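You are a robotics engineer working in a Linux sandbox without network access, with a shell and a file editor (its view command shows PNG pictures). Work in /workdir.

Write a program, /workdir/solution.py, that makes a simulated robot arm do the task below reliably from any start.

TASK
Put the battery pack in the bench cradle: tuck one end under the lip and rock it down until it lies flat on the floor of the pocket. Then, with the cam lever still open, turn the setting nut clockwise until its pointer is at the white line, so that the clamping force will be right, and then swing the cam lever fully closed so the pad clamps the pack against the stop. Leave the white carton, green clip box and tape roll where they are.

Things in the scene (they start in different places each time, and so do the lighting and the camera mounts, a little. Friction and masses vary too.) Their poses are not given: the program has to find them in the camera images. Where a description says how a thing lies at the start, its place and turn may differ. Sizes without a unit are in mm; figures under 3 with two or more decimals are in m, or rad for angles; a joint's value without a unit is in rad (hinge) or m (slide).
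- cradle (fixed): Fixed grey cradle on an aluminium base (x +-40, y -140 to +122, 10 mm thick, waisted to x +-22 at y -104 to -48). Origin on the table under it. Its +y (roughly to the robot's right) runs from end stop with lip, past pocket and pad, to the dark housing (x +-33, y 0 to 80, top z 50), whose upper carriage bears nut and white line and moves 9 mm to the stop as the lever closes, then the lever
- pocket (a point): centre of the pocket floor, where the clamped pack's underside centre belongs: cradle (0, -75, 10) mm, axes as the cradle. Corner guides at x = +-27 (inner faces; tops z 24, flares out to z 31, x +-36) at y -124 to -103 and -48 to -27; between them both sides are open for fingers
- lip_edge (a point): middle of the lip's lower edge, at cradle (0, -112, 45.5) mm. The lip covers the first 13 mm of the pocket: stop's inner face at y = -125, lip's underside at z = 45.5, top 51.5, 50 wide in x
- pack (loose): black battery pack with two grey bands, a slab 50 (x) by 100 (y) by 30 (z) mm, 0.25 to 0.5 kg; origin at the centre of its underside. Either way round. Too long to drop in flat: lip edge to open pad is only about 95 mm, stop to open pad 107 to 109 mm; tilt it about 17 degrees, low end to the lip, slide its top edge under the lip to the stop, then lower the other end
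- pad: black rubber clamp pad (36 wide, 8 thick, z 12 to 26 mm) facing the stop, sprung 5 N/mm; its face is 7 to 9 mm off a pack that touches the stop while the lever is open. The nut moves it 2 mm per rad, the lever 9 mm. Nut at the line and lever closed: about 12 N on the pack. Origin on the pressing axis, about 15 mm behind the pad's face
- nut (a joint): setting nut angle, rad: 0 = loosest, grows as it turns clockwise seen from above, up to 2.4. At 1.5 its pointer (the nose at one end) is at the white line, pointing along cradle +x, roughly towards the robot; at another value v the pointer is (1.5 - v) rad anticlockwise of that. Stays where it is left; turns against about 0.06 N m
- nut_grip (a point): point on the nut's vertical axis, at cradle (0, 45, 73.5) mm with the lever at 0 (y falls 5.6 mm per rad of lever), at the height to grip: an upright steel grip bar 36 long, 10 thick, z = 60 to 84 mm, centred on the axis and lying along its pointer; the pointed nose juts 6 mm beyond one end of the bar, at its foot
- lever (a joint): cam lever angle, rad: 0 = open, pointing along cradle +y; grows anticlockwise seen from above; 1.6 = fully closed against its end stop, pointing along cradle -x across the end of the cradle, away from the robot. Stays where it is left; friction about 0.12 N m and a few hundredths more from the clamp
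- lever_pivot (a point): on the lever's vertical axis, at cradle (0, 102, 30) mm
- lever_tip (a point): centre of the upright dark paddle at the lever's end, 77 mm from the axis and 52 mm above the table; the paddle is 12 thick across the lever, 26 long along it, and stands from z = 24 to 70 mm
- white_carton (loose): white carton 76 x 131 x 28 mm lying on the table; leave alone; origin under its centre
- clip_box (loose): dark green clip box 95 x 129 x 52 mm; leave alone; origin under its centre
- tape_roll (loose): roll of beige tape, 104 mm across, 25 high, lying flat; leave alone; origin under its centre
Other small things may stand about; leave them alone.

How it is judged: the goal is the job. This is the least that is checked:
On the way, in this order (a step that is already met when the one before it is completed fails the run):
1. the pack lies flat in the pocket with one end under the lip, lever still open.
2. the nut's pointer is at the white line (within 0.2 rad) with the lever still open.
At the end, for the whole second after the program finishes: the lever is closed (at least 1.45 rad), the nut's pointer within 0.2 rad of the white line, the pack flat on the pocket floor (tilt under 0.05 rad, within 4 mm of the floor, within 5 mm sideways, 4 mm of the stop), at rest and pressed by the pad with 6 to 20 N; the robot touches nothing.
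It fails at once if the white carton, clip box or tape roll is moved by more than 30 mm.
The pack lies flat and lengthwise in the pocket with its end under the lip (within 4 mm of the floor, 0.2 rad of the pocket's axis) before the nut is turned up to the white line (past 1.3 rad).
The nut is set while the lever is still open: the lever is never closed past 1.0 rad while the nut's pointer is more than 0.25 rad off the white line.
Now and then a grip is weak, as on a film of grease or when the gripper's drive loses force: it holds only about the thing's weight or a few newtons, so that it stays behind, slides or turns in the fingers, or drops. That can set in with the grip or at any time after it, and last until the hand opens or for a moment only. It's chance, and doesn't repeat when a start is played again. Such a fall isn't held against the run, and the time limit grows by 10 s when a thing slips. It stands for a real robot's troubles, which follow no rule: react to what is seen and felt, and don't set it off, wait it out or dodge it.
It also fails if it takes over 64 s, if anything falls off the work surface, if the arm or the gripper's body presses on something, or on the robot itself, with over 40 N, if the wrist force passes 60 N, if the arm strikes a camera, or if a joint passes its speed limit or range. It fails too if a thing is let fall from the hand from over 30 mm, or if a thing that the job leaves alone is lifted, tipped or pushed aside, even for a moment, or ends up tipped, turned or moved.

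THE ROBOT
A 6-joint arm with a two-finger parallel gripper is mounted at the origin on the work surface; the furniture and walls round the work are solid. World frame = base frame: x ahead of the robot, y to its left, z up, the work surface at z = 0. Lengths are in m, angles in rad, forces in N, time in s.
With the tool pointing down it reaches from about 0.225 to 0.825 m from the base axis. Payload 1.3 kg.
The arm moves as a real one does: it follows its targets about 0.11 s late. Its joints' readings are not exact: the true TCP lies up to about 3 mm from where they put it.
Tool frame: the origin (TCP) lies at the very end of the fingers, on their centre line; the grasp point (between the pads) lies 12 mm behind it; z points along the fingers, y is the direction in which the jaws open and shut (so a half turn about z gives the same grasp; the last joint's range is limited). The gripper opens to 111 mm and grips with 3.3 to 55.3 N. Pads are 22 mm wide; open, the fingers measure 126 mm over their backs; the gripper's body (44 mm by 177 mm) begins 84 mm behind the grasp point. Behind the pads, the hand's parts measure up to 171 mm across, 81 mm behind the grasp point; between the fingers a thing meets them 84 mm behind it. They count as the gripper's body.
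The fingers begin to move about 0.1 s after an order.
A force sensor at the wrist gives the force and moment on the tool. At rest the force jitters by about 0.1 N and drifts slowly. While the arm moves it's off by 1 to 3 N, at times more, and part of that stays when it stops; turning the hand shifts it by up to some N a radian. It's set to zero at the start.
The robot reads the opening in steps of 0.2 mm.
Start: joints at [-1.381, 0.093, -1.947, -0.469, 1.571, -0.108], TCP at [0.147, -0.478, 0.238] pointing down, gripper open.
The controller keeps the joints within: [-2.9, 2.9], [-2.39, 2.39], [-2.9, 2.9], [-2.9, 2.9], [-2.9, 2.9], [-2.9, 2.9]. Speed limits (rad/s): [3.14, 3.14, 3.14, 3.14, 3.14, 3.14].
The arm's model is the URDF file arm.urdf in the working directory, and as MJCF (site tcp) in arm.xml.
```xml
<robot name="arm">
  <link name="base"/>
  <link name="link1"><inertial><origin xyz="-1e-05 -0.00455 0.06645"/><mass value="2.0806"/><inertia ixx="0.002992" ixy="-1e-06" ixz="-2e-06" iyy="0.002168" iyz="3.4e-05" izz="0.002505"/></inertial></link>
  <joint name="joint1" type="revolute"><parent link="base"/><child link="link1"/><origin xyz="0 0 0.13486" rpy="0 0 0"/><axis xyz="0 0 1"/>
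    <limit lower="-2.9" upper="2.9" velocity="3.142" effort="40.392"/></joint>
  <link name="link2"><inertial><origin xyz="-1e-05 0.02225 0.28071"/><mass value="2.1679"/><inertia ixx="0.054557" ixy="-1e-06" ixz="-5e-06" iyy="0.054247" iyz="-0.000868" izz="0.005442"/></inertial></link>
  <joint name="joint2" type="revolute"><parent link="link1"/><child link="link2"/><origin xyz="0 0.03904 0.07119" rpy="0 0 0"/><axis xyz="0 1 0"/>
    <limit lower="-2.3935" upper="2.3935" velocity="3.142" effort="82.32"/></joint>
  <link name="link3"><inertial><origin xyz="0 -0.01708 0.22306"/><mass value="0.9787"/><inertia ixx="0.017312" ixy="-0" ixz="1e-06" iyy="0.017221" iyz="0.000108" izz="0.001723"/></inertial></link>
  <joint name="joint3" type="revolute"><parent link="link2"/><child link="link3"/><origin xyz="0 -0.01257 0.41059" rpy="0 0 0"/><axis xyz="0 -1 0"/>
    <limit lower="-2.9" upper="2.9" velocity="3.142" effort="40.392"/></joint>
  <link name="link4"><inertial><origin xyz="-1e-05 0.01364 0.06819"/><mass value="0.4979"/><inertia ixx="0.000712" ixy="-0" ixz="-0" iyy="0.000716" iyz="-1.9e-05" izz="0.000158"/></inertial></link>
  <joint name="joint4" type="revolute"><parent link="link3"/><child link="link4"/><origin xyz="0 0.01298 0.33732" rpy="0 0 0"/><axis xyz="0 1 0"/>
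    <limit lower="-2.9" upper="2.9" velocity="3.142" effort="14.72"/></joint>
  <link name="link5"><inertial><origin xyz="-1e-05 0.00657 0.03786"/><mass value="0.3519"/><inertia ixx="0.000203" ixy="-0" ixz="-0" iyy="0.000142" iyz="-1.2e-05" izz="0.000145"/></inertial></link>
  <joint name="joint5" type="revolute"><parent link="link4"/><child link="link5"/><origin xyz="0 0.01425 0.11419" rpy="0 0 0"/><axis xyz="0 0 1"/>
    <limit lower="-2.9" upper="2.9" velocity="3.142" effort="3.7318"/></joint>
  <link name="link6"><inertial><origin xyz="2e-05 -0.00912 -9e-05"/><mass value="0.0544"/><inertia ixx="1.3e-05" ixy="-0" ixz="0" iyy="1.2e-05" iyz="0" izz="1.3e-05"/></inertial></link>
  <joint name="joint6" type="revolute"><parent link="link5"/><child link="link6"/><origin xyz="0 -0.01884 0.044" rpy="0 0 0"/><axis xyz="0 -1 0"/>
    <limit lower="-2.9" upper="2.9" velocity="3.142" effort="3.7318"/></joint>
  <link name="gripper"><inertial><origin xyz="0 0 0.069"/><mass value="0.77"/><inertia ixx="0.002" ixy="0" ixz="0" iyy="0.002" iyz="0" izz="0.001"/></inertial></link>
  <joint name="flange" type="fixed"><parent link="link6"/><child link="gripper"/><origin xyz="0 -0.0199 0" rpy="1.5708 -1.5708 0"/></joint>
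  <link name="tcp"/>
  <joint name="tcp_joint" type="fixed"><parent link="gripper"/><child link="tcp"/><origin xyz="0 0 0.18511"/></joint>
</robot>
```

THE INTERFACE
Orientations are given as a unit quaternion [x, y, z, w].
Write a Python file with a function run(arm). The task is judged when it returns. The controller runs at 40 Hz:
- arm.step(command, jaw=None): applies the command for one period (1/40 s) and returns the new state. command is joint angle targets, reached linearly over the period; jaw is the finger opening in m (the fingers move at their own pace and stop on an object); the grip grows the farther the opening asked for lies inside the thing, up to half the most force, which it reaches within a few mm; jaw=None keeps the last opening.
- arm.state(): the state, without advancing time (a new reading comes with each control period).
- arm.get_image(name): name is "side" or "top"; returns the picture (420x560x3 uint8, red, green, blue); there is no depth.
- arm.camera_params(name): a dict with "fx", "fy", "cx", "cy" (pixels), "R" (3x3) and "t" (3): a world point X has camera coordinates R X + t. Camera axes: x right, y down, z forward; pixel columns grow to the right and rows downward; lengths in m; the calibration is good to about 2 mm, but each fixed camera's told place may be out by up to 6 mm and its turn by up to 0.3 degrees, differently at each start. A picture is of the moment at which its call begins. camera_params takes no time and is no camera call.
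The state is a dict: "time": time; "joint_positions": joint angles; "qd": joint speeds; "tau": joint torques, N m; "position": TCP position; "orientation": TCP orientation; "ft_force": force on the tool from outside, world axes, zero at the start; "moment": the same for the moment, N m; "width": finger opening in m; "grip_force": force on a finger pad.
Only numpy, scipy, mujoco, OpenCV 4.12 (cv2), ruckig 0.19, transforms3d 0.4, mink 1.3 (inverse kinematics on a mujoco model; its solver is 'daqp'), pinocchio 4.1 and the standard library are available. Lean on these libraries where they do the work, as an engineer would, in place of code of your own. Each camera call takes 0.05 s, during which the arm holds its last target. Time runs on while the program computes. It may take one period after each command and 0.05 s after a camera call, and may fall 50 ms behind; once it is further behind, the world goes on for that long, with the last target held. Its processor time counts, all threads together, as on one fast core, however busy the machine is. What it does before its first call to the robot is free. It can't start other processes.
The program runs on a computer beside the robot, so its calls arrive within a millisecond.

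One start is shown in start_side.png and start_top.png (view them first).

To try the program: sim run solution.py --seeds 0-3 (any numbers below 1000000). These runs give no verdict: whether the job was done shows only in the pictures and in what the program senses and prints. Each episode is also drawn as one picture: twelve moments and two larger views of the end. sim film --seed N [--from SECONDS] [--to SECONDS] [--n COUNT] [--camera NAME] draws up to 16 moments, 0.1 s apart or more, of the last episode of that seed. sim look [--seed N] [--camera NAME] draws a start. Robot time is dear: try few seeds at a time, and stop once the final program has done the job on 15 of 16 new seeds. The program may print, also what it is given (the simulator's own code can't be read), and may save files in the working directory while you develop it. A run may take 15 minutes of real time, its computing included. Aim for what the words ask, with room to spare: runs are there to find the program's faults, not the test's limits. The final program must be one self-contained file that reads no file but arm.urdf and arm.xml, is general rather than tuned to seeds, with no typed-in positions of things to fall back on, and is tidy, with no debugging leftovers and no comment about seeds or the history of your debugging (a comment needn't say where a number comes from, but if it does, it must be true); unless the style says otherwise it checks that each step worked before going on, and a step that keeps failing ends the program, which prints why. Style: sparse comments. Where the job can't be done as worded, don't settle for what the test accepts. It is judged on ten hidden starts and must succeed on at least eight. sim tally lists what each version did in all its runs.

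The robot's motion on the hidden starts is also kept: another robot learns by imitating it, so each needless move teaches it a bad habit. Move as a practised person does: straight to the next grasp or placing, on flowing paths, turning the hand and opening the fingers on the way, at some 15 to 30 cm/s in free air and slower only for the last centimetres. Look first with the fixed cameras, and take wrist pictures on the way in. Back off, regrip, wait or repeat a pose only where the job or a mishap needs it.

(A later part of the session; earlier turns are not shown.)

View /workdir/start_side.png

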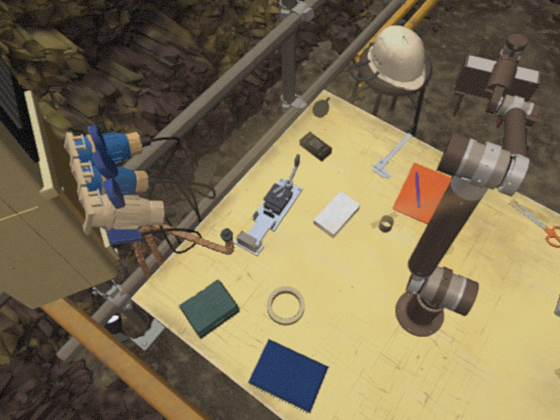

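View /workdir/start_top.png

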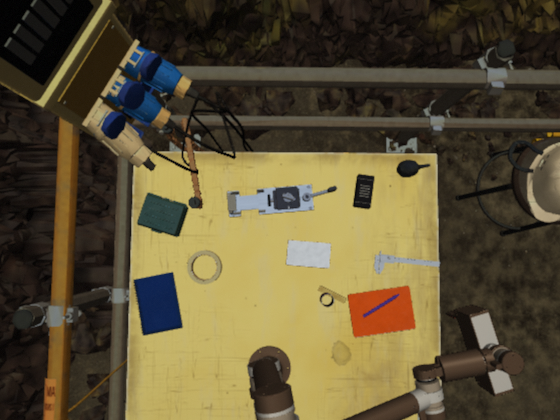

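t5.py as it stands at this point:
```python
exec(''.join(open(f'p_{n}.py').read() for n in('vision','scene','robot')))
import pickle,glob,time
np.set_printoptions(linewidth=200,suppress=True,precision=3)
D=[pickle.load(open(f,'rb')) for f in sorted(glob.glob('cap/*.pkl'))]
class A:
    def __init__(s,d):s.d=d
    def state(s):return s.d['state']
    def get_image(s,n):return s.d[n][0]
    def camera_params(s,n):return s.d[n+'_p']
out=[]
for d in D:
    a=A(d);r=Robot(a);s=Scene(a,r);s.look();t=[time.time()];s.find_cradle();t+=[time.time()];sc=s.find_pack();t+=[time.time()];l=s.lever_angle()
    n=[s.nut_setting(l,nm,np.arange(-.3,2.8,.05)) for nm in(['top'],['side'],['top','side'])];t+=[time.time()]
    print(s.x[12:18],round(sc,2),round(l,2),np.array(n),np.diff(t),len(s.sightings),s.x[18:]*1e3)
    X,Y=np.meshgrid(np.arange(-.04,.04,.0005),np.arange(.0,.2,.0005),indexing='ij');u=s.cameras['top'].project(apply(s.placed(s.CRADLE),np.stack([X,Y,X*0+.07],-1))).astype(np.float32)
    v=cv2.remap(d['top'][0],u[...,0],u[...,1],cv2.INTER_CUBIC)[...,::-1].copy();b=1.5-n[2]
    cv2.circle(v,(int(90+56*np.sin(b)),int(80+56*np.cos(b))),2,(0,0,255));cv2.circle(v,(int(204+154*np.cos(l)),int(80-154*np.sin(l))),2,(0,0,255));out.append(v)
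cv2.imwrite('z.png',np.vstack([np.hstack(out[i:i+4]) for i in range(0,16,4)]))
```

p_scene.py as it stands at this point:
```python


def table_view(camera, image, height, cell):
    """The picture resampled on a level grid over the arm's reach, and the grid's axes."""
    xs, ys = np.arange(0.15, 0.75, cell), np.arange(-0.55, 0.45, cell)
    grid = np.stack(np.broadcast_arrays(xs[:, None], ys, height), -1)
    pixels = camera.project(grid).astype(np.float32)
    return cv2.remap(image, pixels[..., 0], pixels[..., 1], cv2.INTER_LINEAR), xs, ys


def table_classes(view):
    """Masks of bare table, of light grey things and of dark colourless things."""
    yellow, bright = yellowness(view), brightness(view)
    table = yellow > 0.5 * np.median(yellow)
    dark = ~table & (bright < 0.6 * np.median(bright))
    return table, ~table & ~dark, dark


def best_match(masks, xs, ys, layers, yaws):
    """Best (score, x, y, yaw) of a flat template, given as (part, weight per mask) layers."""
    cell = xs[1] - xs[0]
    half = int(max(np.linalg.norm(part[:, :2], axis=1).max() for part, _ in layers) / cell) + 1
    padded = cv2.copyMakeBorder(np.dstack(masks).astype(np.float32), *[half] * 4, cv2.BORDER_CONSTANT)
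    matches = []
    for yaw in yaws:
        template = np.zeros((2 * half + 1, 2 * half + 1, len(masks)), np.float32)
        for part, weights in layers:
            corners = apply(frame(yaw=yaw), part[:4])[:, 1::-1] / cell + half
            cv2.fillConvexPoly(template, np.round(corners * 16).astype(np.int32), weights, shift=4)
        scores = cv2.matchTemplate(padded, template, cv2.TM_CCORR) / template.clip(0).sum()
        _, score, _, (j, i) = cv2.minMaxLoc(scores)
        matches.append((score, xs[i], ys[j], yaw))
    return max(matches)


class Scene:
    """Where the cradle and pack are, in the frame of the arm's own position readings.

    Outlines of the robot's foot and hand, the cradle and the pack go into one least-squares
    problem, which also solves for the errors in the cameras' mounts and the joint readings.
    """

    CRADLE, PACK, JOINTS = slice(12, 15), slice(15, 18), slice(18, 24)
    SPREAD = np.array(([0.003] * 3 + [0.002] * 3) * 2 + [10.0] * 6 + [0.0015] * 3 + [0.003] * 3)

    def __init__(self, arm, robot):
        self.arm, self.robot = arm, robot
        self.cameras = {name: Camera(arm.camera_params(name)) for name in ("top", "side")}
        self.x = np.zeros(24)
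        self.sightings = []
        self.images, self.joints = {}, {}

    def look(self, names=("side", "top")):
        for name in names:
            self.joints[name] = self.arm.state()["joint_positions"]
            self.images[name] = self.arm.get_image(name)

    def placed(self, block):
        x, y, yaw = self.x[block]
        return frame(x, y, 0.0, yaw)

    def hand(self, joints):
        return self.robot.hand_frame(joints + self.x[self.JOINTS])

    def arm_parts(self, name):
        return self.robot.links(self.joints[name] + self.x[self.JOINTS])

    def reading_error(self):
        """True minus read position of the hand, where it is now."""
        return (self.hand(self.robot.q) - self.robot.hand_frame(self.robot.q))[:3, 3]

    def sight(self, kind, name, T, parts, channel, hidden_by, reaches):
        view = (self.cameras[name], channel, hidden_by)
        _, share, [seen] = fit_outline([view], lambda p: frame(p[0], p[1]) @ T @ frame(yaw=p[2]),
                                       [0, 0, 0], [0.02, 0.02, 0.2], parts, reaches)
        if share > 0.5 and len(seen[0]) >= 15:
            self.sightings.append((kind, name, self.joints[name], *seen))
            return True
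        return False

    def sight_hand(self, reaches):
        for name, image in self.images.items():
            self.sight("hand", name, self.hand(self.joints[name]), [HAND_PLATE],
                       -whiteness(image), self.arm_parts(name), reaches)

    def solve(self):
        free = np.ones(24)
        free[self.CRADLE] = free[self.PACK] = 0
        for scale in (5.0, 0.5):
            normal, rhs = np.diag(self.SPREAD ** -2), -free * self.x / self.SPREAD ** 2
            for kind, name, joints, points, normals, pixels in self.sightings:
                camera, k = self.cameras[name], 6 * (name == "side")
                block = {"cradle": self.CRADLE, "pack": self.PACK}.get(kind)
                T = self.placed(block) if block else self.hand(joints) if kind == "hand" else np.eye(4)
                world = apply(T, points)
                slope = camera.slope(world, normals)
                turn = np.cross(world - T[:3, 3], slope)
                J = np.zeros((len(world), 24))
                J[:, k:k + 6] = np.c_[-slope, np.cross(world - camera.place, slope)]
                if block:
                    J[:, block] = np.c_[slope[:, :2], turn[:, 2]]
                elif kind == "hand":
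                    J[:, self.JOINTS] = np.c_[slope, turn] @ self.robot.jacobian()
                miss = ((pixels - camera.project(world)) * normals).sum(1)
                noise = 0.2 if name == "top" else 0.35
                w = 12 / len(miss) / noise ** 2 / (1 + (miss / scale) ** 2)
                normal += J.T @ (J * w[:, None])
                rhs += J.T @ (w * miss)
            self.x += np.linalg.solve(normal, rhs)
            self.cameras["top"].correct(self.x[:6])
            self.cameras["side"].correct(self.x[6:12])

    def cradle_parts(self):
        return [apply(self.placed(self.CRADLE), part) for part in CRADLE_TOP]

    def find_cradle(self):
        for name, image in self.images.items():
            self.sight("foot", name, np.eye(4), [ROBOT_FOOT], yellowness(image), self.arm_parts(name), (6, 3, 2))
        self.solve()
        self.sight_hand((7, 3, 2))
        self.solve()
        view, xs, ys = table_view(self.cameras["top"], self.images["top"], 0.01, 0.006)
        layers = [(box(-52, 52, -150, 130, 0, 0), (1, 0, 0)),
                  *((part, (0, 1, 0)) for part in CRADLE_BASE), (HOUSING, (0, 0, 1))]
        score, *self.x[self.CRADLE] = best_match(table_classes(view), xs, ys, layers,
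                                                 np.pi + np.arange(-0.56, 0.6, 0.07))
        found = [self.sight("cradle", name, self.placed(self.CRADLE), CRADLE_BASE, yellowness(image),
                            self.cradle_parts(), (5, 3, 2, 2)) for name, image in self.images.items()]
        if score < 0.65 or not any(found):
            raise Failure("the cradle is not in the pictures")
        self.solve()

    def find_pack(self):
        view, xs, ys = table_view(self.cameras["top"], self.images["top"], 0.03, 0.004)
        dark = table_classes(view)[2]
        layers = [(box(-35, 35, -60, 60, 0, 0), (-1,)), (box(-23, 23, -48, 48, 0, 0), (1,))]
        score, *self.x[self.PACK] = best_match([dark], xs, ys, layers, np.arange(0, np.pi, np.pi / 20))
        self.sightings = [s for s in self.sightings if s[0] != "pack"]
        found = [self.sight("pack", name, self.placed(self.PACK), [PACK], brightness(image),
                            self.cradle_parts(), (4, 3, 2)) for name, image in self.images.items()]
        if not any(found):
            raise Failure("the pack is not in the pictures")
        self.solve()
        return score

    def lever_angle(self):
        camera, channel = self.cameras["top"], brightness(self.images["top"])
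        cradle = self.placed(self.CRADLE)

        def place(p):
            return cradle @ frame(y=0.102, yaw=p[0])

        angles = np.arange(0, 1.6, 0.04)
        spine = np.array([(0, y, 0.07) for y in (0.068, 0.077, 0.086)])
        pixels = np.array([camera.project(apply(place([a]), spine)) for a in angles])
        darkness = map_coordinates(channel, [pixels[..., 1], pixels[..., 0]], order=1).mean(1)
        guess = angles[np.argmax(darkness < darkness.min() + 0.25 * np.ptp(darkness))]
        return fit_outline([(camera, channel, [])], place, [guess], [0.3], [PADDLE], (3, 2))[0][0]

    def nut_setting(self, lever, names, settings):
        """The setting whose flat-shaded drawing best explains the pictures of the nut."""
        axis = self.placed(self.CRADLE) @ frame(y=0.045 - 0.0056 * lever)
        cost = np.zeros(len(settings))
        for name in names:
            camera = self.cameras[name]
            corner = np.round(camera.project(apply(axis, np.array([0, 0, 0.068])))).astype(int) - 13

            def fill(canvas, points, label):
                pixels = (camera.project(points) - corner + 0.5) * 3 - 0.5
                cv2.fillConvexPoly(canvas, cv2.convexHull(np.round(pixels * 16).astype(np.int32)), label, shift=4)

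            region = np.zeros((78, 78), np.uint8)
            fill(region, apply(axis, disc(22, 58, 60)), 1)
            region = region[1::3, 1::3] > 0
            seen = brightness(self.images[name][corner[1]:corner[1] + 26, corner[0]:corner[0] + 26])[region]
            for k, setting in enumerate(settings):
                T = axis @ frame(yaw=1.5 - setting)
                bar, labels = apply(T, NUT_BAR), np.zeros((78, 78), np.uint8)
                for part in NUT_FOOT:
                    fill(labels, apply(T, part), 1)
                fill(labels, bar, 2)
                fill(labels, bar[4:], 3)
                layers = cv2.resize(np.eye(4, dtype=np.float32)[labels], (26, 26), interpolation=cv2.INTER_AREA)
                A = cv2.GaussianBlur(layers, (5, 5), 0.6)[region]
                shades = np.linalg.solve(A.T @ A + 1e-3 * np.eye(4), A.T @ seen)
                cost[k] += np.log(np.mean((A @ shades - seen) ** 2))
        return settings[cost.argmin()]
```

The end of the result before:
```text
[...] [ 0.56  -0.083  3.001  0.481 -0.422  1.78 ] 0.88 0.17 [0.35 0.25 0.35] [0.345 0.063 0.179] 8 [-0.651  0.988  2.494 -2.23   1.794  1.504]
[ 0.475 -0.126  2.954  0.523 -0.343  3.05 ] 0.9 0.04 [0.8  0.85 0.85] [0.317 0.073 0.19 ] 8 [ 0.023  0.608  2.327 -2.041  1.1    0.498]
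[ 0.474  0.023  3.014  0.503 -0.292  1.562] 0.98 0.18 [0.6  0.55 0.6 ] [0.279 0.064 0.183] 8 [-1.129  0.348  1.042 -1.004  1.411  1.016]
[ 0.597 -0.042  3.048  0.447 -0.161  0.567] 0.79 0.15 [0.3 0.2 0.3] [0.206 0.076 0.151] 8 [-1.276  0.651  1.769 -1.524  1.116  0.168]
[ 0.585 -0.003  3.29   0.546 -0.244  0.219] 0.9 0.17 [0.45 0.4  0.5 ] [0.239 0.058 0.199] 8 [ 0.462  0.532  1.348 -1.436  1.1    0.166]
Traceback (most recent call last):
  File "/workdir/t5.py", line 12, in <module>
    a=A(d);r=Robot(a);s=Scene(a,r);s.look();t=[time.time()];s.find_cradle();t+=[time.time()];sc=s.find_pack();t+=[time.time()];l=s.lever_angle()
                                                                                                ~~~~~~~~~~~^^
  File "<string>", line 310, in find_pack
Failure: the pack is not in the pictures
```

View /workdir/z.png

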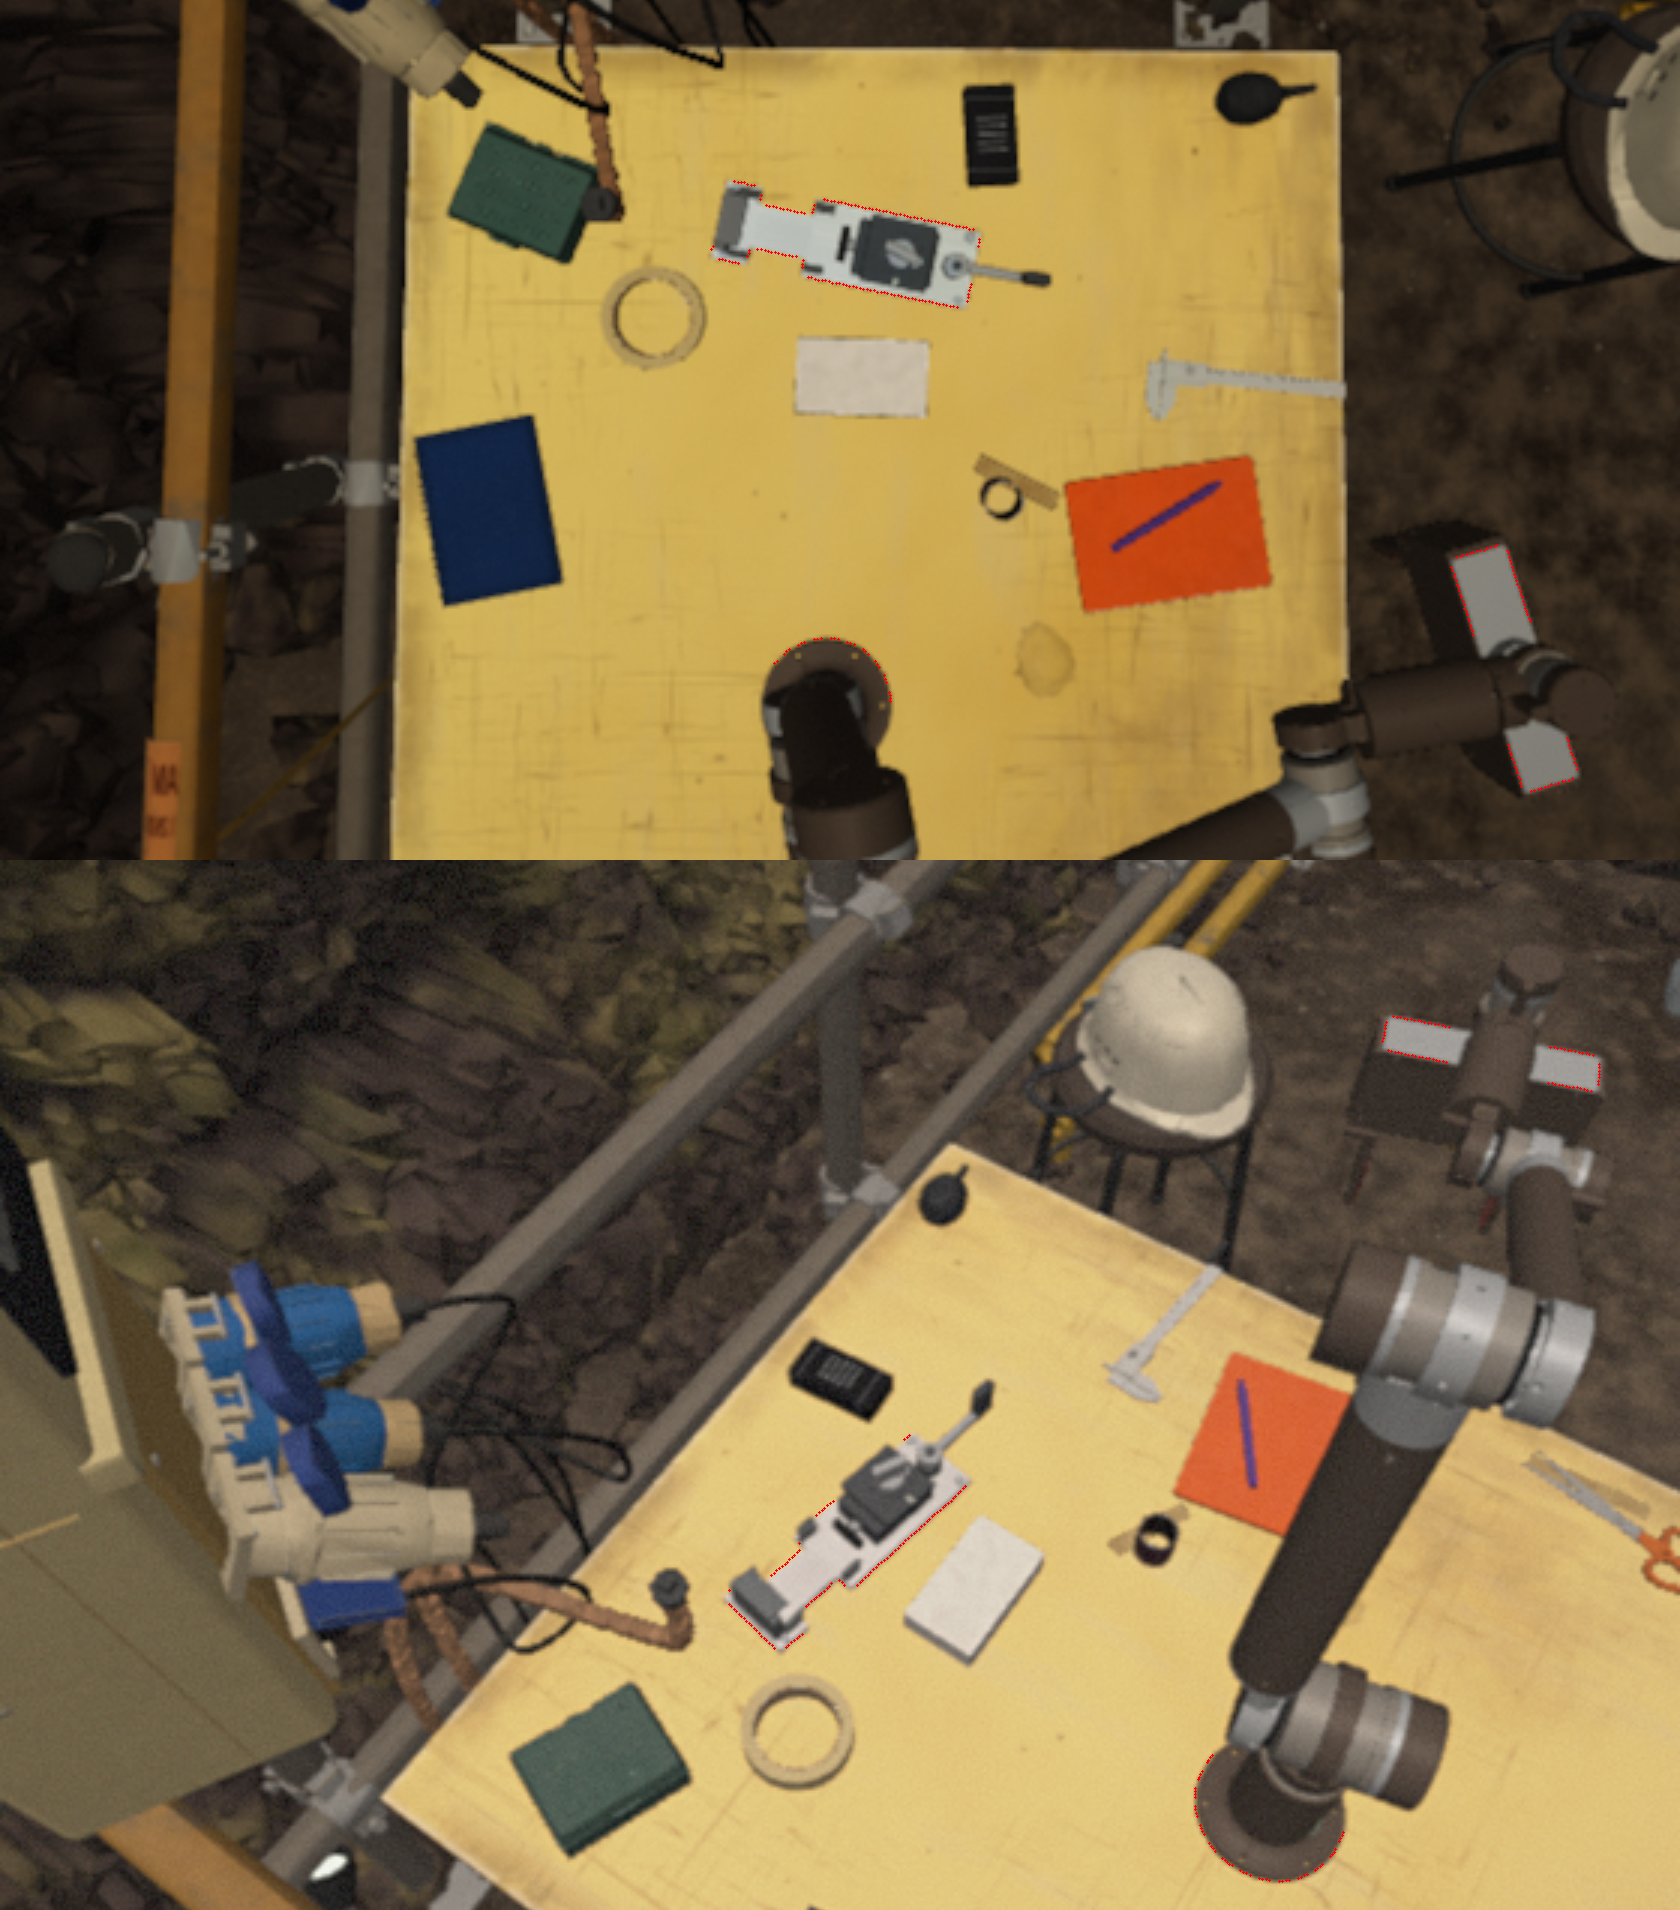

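```bash
cd /workdir; sed -i 's/bright < 0.6 \* np.median/bright < 0.8 * np.median/' p_scene.py; OMP_NUM_THREADS=1 python t5.py | cut -c1-80
cat > p_task.py <<'E'


LEAN = np.radians(12)
TILT = np.radians(18)
def run(arm):
    r=Robot(arm);s=Scene(arm,r);s.look();s.find_cradle();s.find_pack()
    x,y,yaw=s.x[s.PACK];yaw=(yaw-0.1)%np.pi+0.1
    g=as_pose(frame(x,y,.011,yaw,-LEAN),yaw);up=g+[0,0,.075,0,0];T=travel_time(r.pose,up)
    r.move((up,0,T),(g,T-.45,.9),jaw=.072);r.hold(.4);mark('grasp');s.look();s.sight_hand((3,2));s.solve()
    x,y,_=s.x[s.PACK];H=s.hand(r.state['joint_positions']);G=np.linalg.inv(frame(x,y,0,yaw))@H;print('G',G[:3,3],s.x[18:]*1e3,s.x[12:18])
    G=frame(0,G[1,3],G[2,3],0,-LEAN)
    r.hold(.7,jaw=.04);mark('lift')
    def P(ya,za,t,x=0):
        T=s.placed(s.CRADLE)@frame(x,ya,za,0,t)@frame(y=.05)@G;T[:3,3]-=s.reading_error();return as_pose(T,np.pi)
    up=r.pose+[0,0,.1,0,0];h=P(-.1,.095,TILT);T=travel_time(up,h)
    r.move((up,0,.8),(h,.4,T),(P(-.1,.06,TILT),T+.1,.6));r.hold(.4);mark('hover');s.look();s.sight_hand((3,2));s.solve();print(s.x[18:]*1e3,s.x[12:18],s.reading_error())
    f0=r.state['ft_force']
    def guard(legs,lim):
        for p in r.path(*legs):
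            r.send(p)
            if np.linalg.norm(r.state['ft_force']-f0)>lim: print('contact',r.state['time'],r.state['ft_force']-f0);break
        r.hold(.4)
    guard([(P(-.1,.013,TILT),0,1.2)],6);mark('down');s.look()
    guard([(P(-.119,.0115,TILT),0,2)],6);mark('stop');s.look()
    cur=np.linalg.inv(s.placed(s.CRADLE))@s.hand(r.state['joint_positions'])@np.linalg.inv(G)@frame(y=-.05);print('A',cur[:3,3],'expected',-.125+.03*np.sin(TILT))
    yb=cur[1,3]-.03*np.sin(TILT)+.001
    for u in ease(np.arange(1,61)/60):
        t=TILT*(1-u);r.send(P(yb+.03*np.sin(t),.012,t))
    r.hold(.3);mark('flat');guard([(P(yb,.007,0),0,1.5)],6);mark('floor')
    cur=np.linalg.inv(s.placed(s.CRADLE))@s.hand(r.state['joint_positions'])@np.linalg.inv(G)@frame(y=-.05);print('A',cur[:3,3])
    r.hold(.5,jaw=.068)
    r.move((r.pose+[0,0,.09,0,0],0,.8));r.hold(.3);s.look()
E
cat > wrap.py <<'E'

import pickle as _p, time as _t
_L={'steps':[],'imgs':[],'marks':[]}
def mark(n): _L['marks'].append((n,_A[0].state()['time']))
_A=[]
_run=run
class _Arm:
    def __init__(s,a): s.a=a
    def state(s): return s.a.state()
    def camera_params(s,n): _L[n+'_p']=s.a.camera_params(n);return _L[n+'_p']
    def get_image(s,n):
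        st=s.a.state();im=s.a.get_image(n);_L['imgs'].append((n,st,im));return im
    def step(s,q,jaw=None):
        st=s.a.step(q,jaw);_L['steps'].append((np.array(q),jaw,st));return st
def run(arm):
    np.set_printoptions(linewidth=200,suppress=True,precision=4)
    _A.append(arm)
    try: _run(_Arm(arm))
    finally:
        n='log/%d.pkl'%(abs(_L['top_p']['t'][0]*1e6+_L['top_p']['t'][1]*1e7)%100000);print(n);_p.dump(_L,open('/workdir/'+n,'wb'))
E
mkdir -p log; cat > build.sh <<'E'
cat p_vision.py p_scene.py p_robot.py p_task.py > solution.py; cat solution.py wrap.py > dev.py
E
sh build.sh; sim run dev.py --seeds 0-1
```

View /workdir/z.png

```text
[ 0.456 -0.026  2.948  0.568 -0.162  1.61 ] 0.94 0.03 [0.25 0.15 0.25] [0.316 0.
[ 0.556 -0.15   3.323  0.442 -0.369  0.862] 0.89 0.06 [0.7 0.6 0.7] [0.308 0.077
[ 0.605 -0.056  3.175  0.483 -0.262  1.236] 0.92 0.2 [0.25 0.15 0.2 ] [0.312 0.0
[ 0.581 -0.157  2.975  0.441 -0.21   2.12 ] 0.89 0.18 [0.6  0.65 0.65] [0.32  0.
[ 0.582 -0.03   2.981  0.435 -0.245  0.391] 0.91 0.1 [0.45 0.35 0.4 ] [0.296 0.0
[ 0.464  0.045  3.055  0.516 -0.23  -0.009] 0.93 0.05 [0.55 0.55 0.55] [0.348 0.
[ 0.548 -0.012  3.094  0.441 -0.278  1.893] 0.92 0.02 [0.6 0.6 0.6] [0.329 0.087
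[ 0.575 -0.049  3.037  0.423 -0.178  1.244] 0.93 0.03 [0.35 0.3  0.35] [0.318 0.
[ 0.583 -0.108  3.259  0.425 -0.291  2.76 ] 0.89 0.02 [0.8 0.7 0.8] [0.334 0.079
[ 0.579 -0.041  3.255  0.496 -0.263 -0.073] 0.91 0.15 [0.4  0.25 0.35] [0.366 0.
[ 0.56  -0.083  3.001  0.481 -0.422  1.78 ] 0.88 0.17 [0.35 0.3  0.35] [0.322 0.
[ 0.475 -0.126  2.955  0.523 -0.343  3.05 ] 0.9 0.04 [0.8  0.85 0.85] [0.302 0.0
[ 0.474  0.023  3.014  0.503 -0.292  1.562] 1.0 0.18 [0.6  0.55 0.6 ] [0.3   0.0
[ 0.597 -0.042  3.048  0.447 -0.161  0.567] 0.89 0.15 [0.3 0.2 0.3] [0.256 0.064
[ 0.585 -0.003  3.29   0.546 -0.244  0.219] 0.9 0.17 [0.45 0.4  0.5 ] [0.259 0.0
[ 0.517 -0.017  2.961  0.461 -0.398  1.713] 0.85 0.17 [0.4  0.35 0.4 ] [0.266 0.
seed 0: ran (17.06 s, 0.08 s of it while the program computed)
  peaks (forces smoothed over 0.04 s; joint_speed as a share of its limit): {'wrist_N': 8.71, 'joint_speed': 0.47}
  printed:
    G [-0.0008 -0.0015  0.0118] [-1.1509  0.3201  2.7857  1.4921  1.4249  0.5961] [ 0.4558 -0.0257  2.9478  0.5681 -0.1614  1.6104]
    [-1.4631  0.8425  3.1378  1.5679  0.7219  1.1309] [ 0.4558 -0.0258  2.9479  0.5682 -0.1615  1.6105] [ 0.0012 -0.0005  0.0004]
    A [-0.0012 -0.1161  0.0114] expected -0.11572949016875157
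    contact 13.6583 [-2.9056 -0.4295  5.961 ]
    A [-0.001  -0.1249  0.0099]
    log/28942.pkl
seed 1: ran (16.92 s, 0.05 s of it while the program computed)
  peaks (forces smoothed over 0.04 s; joint_speed as a share of its limit): {'wrist_N': 8.94, 'joint_speed': 0.57}
  printed:
    G [ 0.0004 -0.001   0.011 ] [-1.061   1.7257  2.2514  0.5418  0.7552  0.3753] [ 0.5563 -0.1498  3.3227  0.4416 -0.3693  0.8584]
    [-0.935   1.8345  2.7096 -0.6236  0.2165  2.1141] [ 0.5564 -0.15    3.3224  0.4416 -0.3695  0.8581] [ 0.0011 -0.0007  0.0001]
    A [ 0.0002 -0.1174  0.0114] expected -0.11572949016875157
    contact 13.525 [-2.4535 -0.2524  6.5953]
    A [-0.0012 -0.1254  0.0102]
    log/85482.pkl
seed 0 drawn, picture: /workdir/pics/film_18_0.png
seed 1 drawn, picture: /workdir/pics/film_18_1.png
2 run
```

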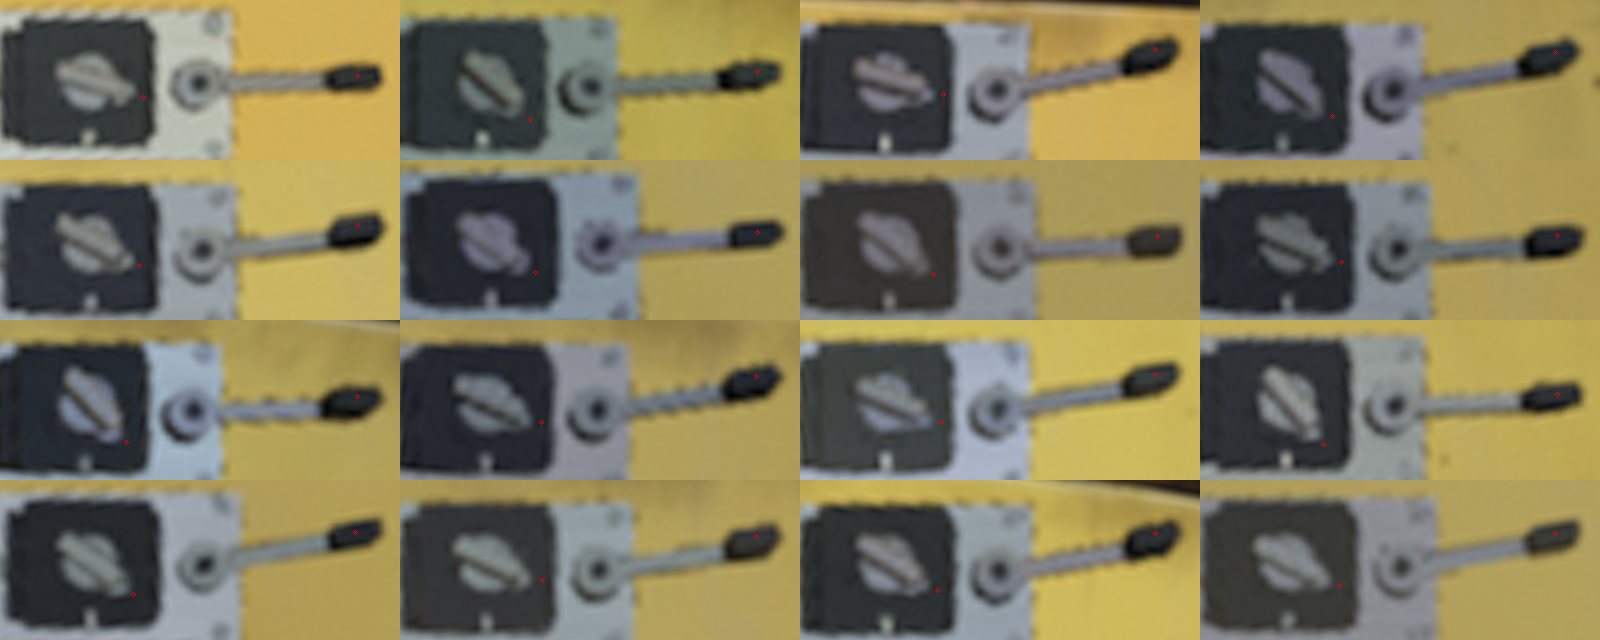

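```bash
cd /workdir; cat > show.py <<'E'
import sys,pickle,numpy as np,cv2
exec(''.join(open(f'p_{n}.py').read() for n in('vision','scene','robot')))
class A:
    def __init__(s,st):s.s=st
    def state(s):return s.s
def plot(f,t0=0,t1=99):
    L=pickle.load(open(f,'rb'));S=[s for s in L['steps'] if t0<=s[2]['time']<=t1];r=Robot(A(S[0][2]))
    t=np.array([s[2]['time'] for s in S]);P=np.array([s[2]['position'] for s in S]);C=np.array([r.hand_frame(s[0])[:3,3] for s in S]);Q=np.array([s[0] for s in S]);M=np.array([s[2]['joint_positions'] for s in S])
    dl=lambda X:np.array([np.interp(t-.11,t,c) for c in X.T]).T
    rows=[('F',np.array([s[2]['ft_force'] for s in S])),('M',np.array([s[2]['moment'] for s in S])),('pos err mm',((P-dl(C))*1e3).clip(-5,5)),('q err mrad',((M-dl(Q))*1e3).clip(-15,15)),('speed, z',np.c_[np.linalg.norm(np.gradient(P,t,axis=0),axis=1),P[:,2]]),('width,grip',np.array([[s[2]['width']*1e3,s[2]['grip_force']] for s in S]))]
    W,H=1800,230;im=np.full((H*len(rows),W,3),255,np.uint8);X=lambda x:np.int32(60+(x-t[0])/(t[-1]-t[0])*(W-70))
    for k,(n,Y) in enumerate(rows):
        lo,hi=Y.min(),Y.max();y=lambda v:np.int32(k*H+H-15-(v-lo)/(hi-lo+1e-9)*(H-30))
        st=10**np.floor(np.log10((hi-lo+1e-6)/2));st*=2 if (hi-lo)/st>10 else 1
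        for v in np.arange(np.ceil(lo/st),hi/st)*st: cv2.line(im,(60,y(v)),(W,y(v)),(225,)*3);cv2.putText(im,'%.3g'%v,(5,y(v)+4),0,.4,(0,0,0))
        for s in np.arange(np.ceil(t[0]),t[-1]): cv2.line(im,(X(s),k*H),(X(s),k*H+H),(225,)*3);cv2.putText(im,'%d'%s,(X(s),k*H+H-2),0,.4,(0,0,0))
        for c,col in zip(Y.T,[(0,0,255),(0,160,0),(255,0,0),(0,0,0),(255,0,255),(0,180,220)]): cv2.polylines(im,[np.c_[X(t),y(c)]],False,col,1,cv2.LINE_AA)
        cv2.putText(im,n,(70,k*H+15),0,.5,(0,0,0))
    for n,s in L['marks']: cv2.line(im,(X(s),0),(X(s),len(im)),(150,150,150));cv2.putText(im,n,(X(s),30),0,.5,(0,0,0))
    cv2.imwrite('z.png',im)
if __name__=='__main__': plot('log/%s.pkl'%sys.argv[1],*map(float,sys.argv[2:]))
E
python show.py 28942
cat > imgs.py <<'E'
import sys,pickle,numpy as np,cv2
rows=[]
for f in sys.argv[1:]:
    L=pickle.load(open('log/%s.pkl'%f,'rb'))
    for cam in('top','side'):
        p=L[cam+'_p'];row=[]
        for n,st,im in L['imgs'][2:]:
            if n!=cam: continue
            c=p['R']@(st['position']*[1,1,.6])+p['t'];u=(c[0]/c[2]*p['fx']+p['cx'],c[1]/c[2]*p['fy']+p['cy'])
            v=cv2.resize(cv2.getRectSubPix(im,(110,110),(round(u[0])+.5,round(u[1])+.5)),None,fx=3,fy=3,interpolation=cv2.INTER_CUBIC)[...,::-1].copy();cv2.putText(v,'%.1f'%st['time'],(5,15),0,.5,(0,0,255));row.append(v)
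        for i in range(0,len(row),6): rows.append(np.hstack((row[i:i+6]+[v*0]*6)[:6]))
cv2.imwrite('y.png',np.vstack(rows))
E
python imgs.py 28942 85482
```

View /workdir/z.png

View /workdir/y.png

View /workdir/pics/film_18_0.png

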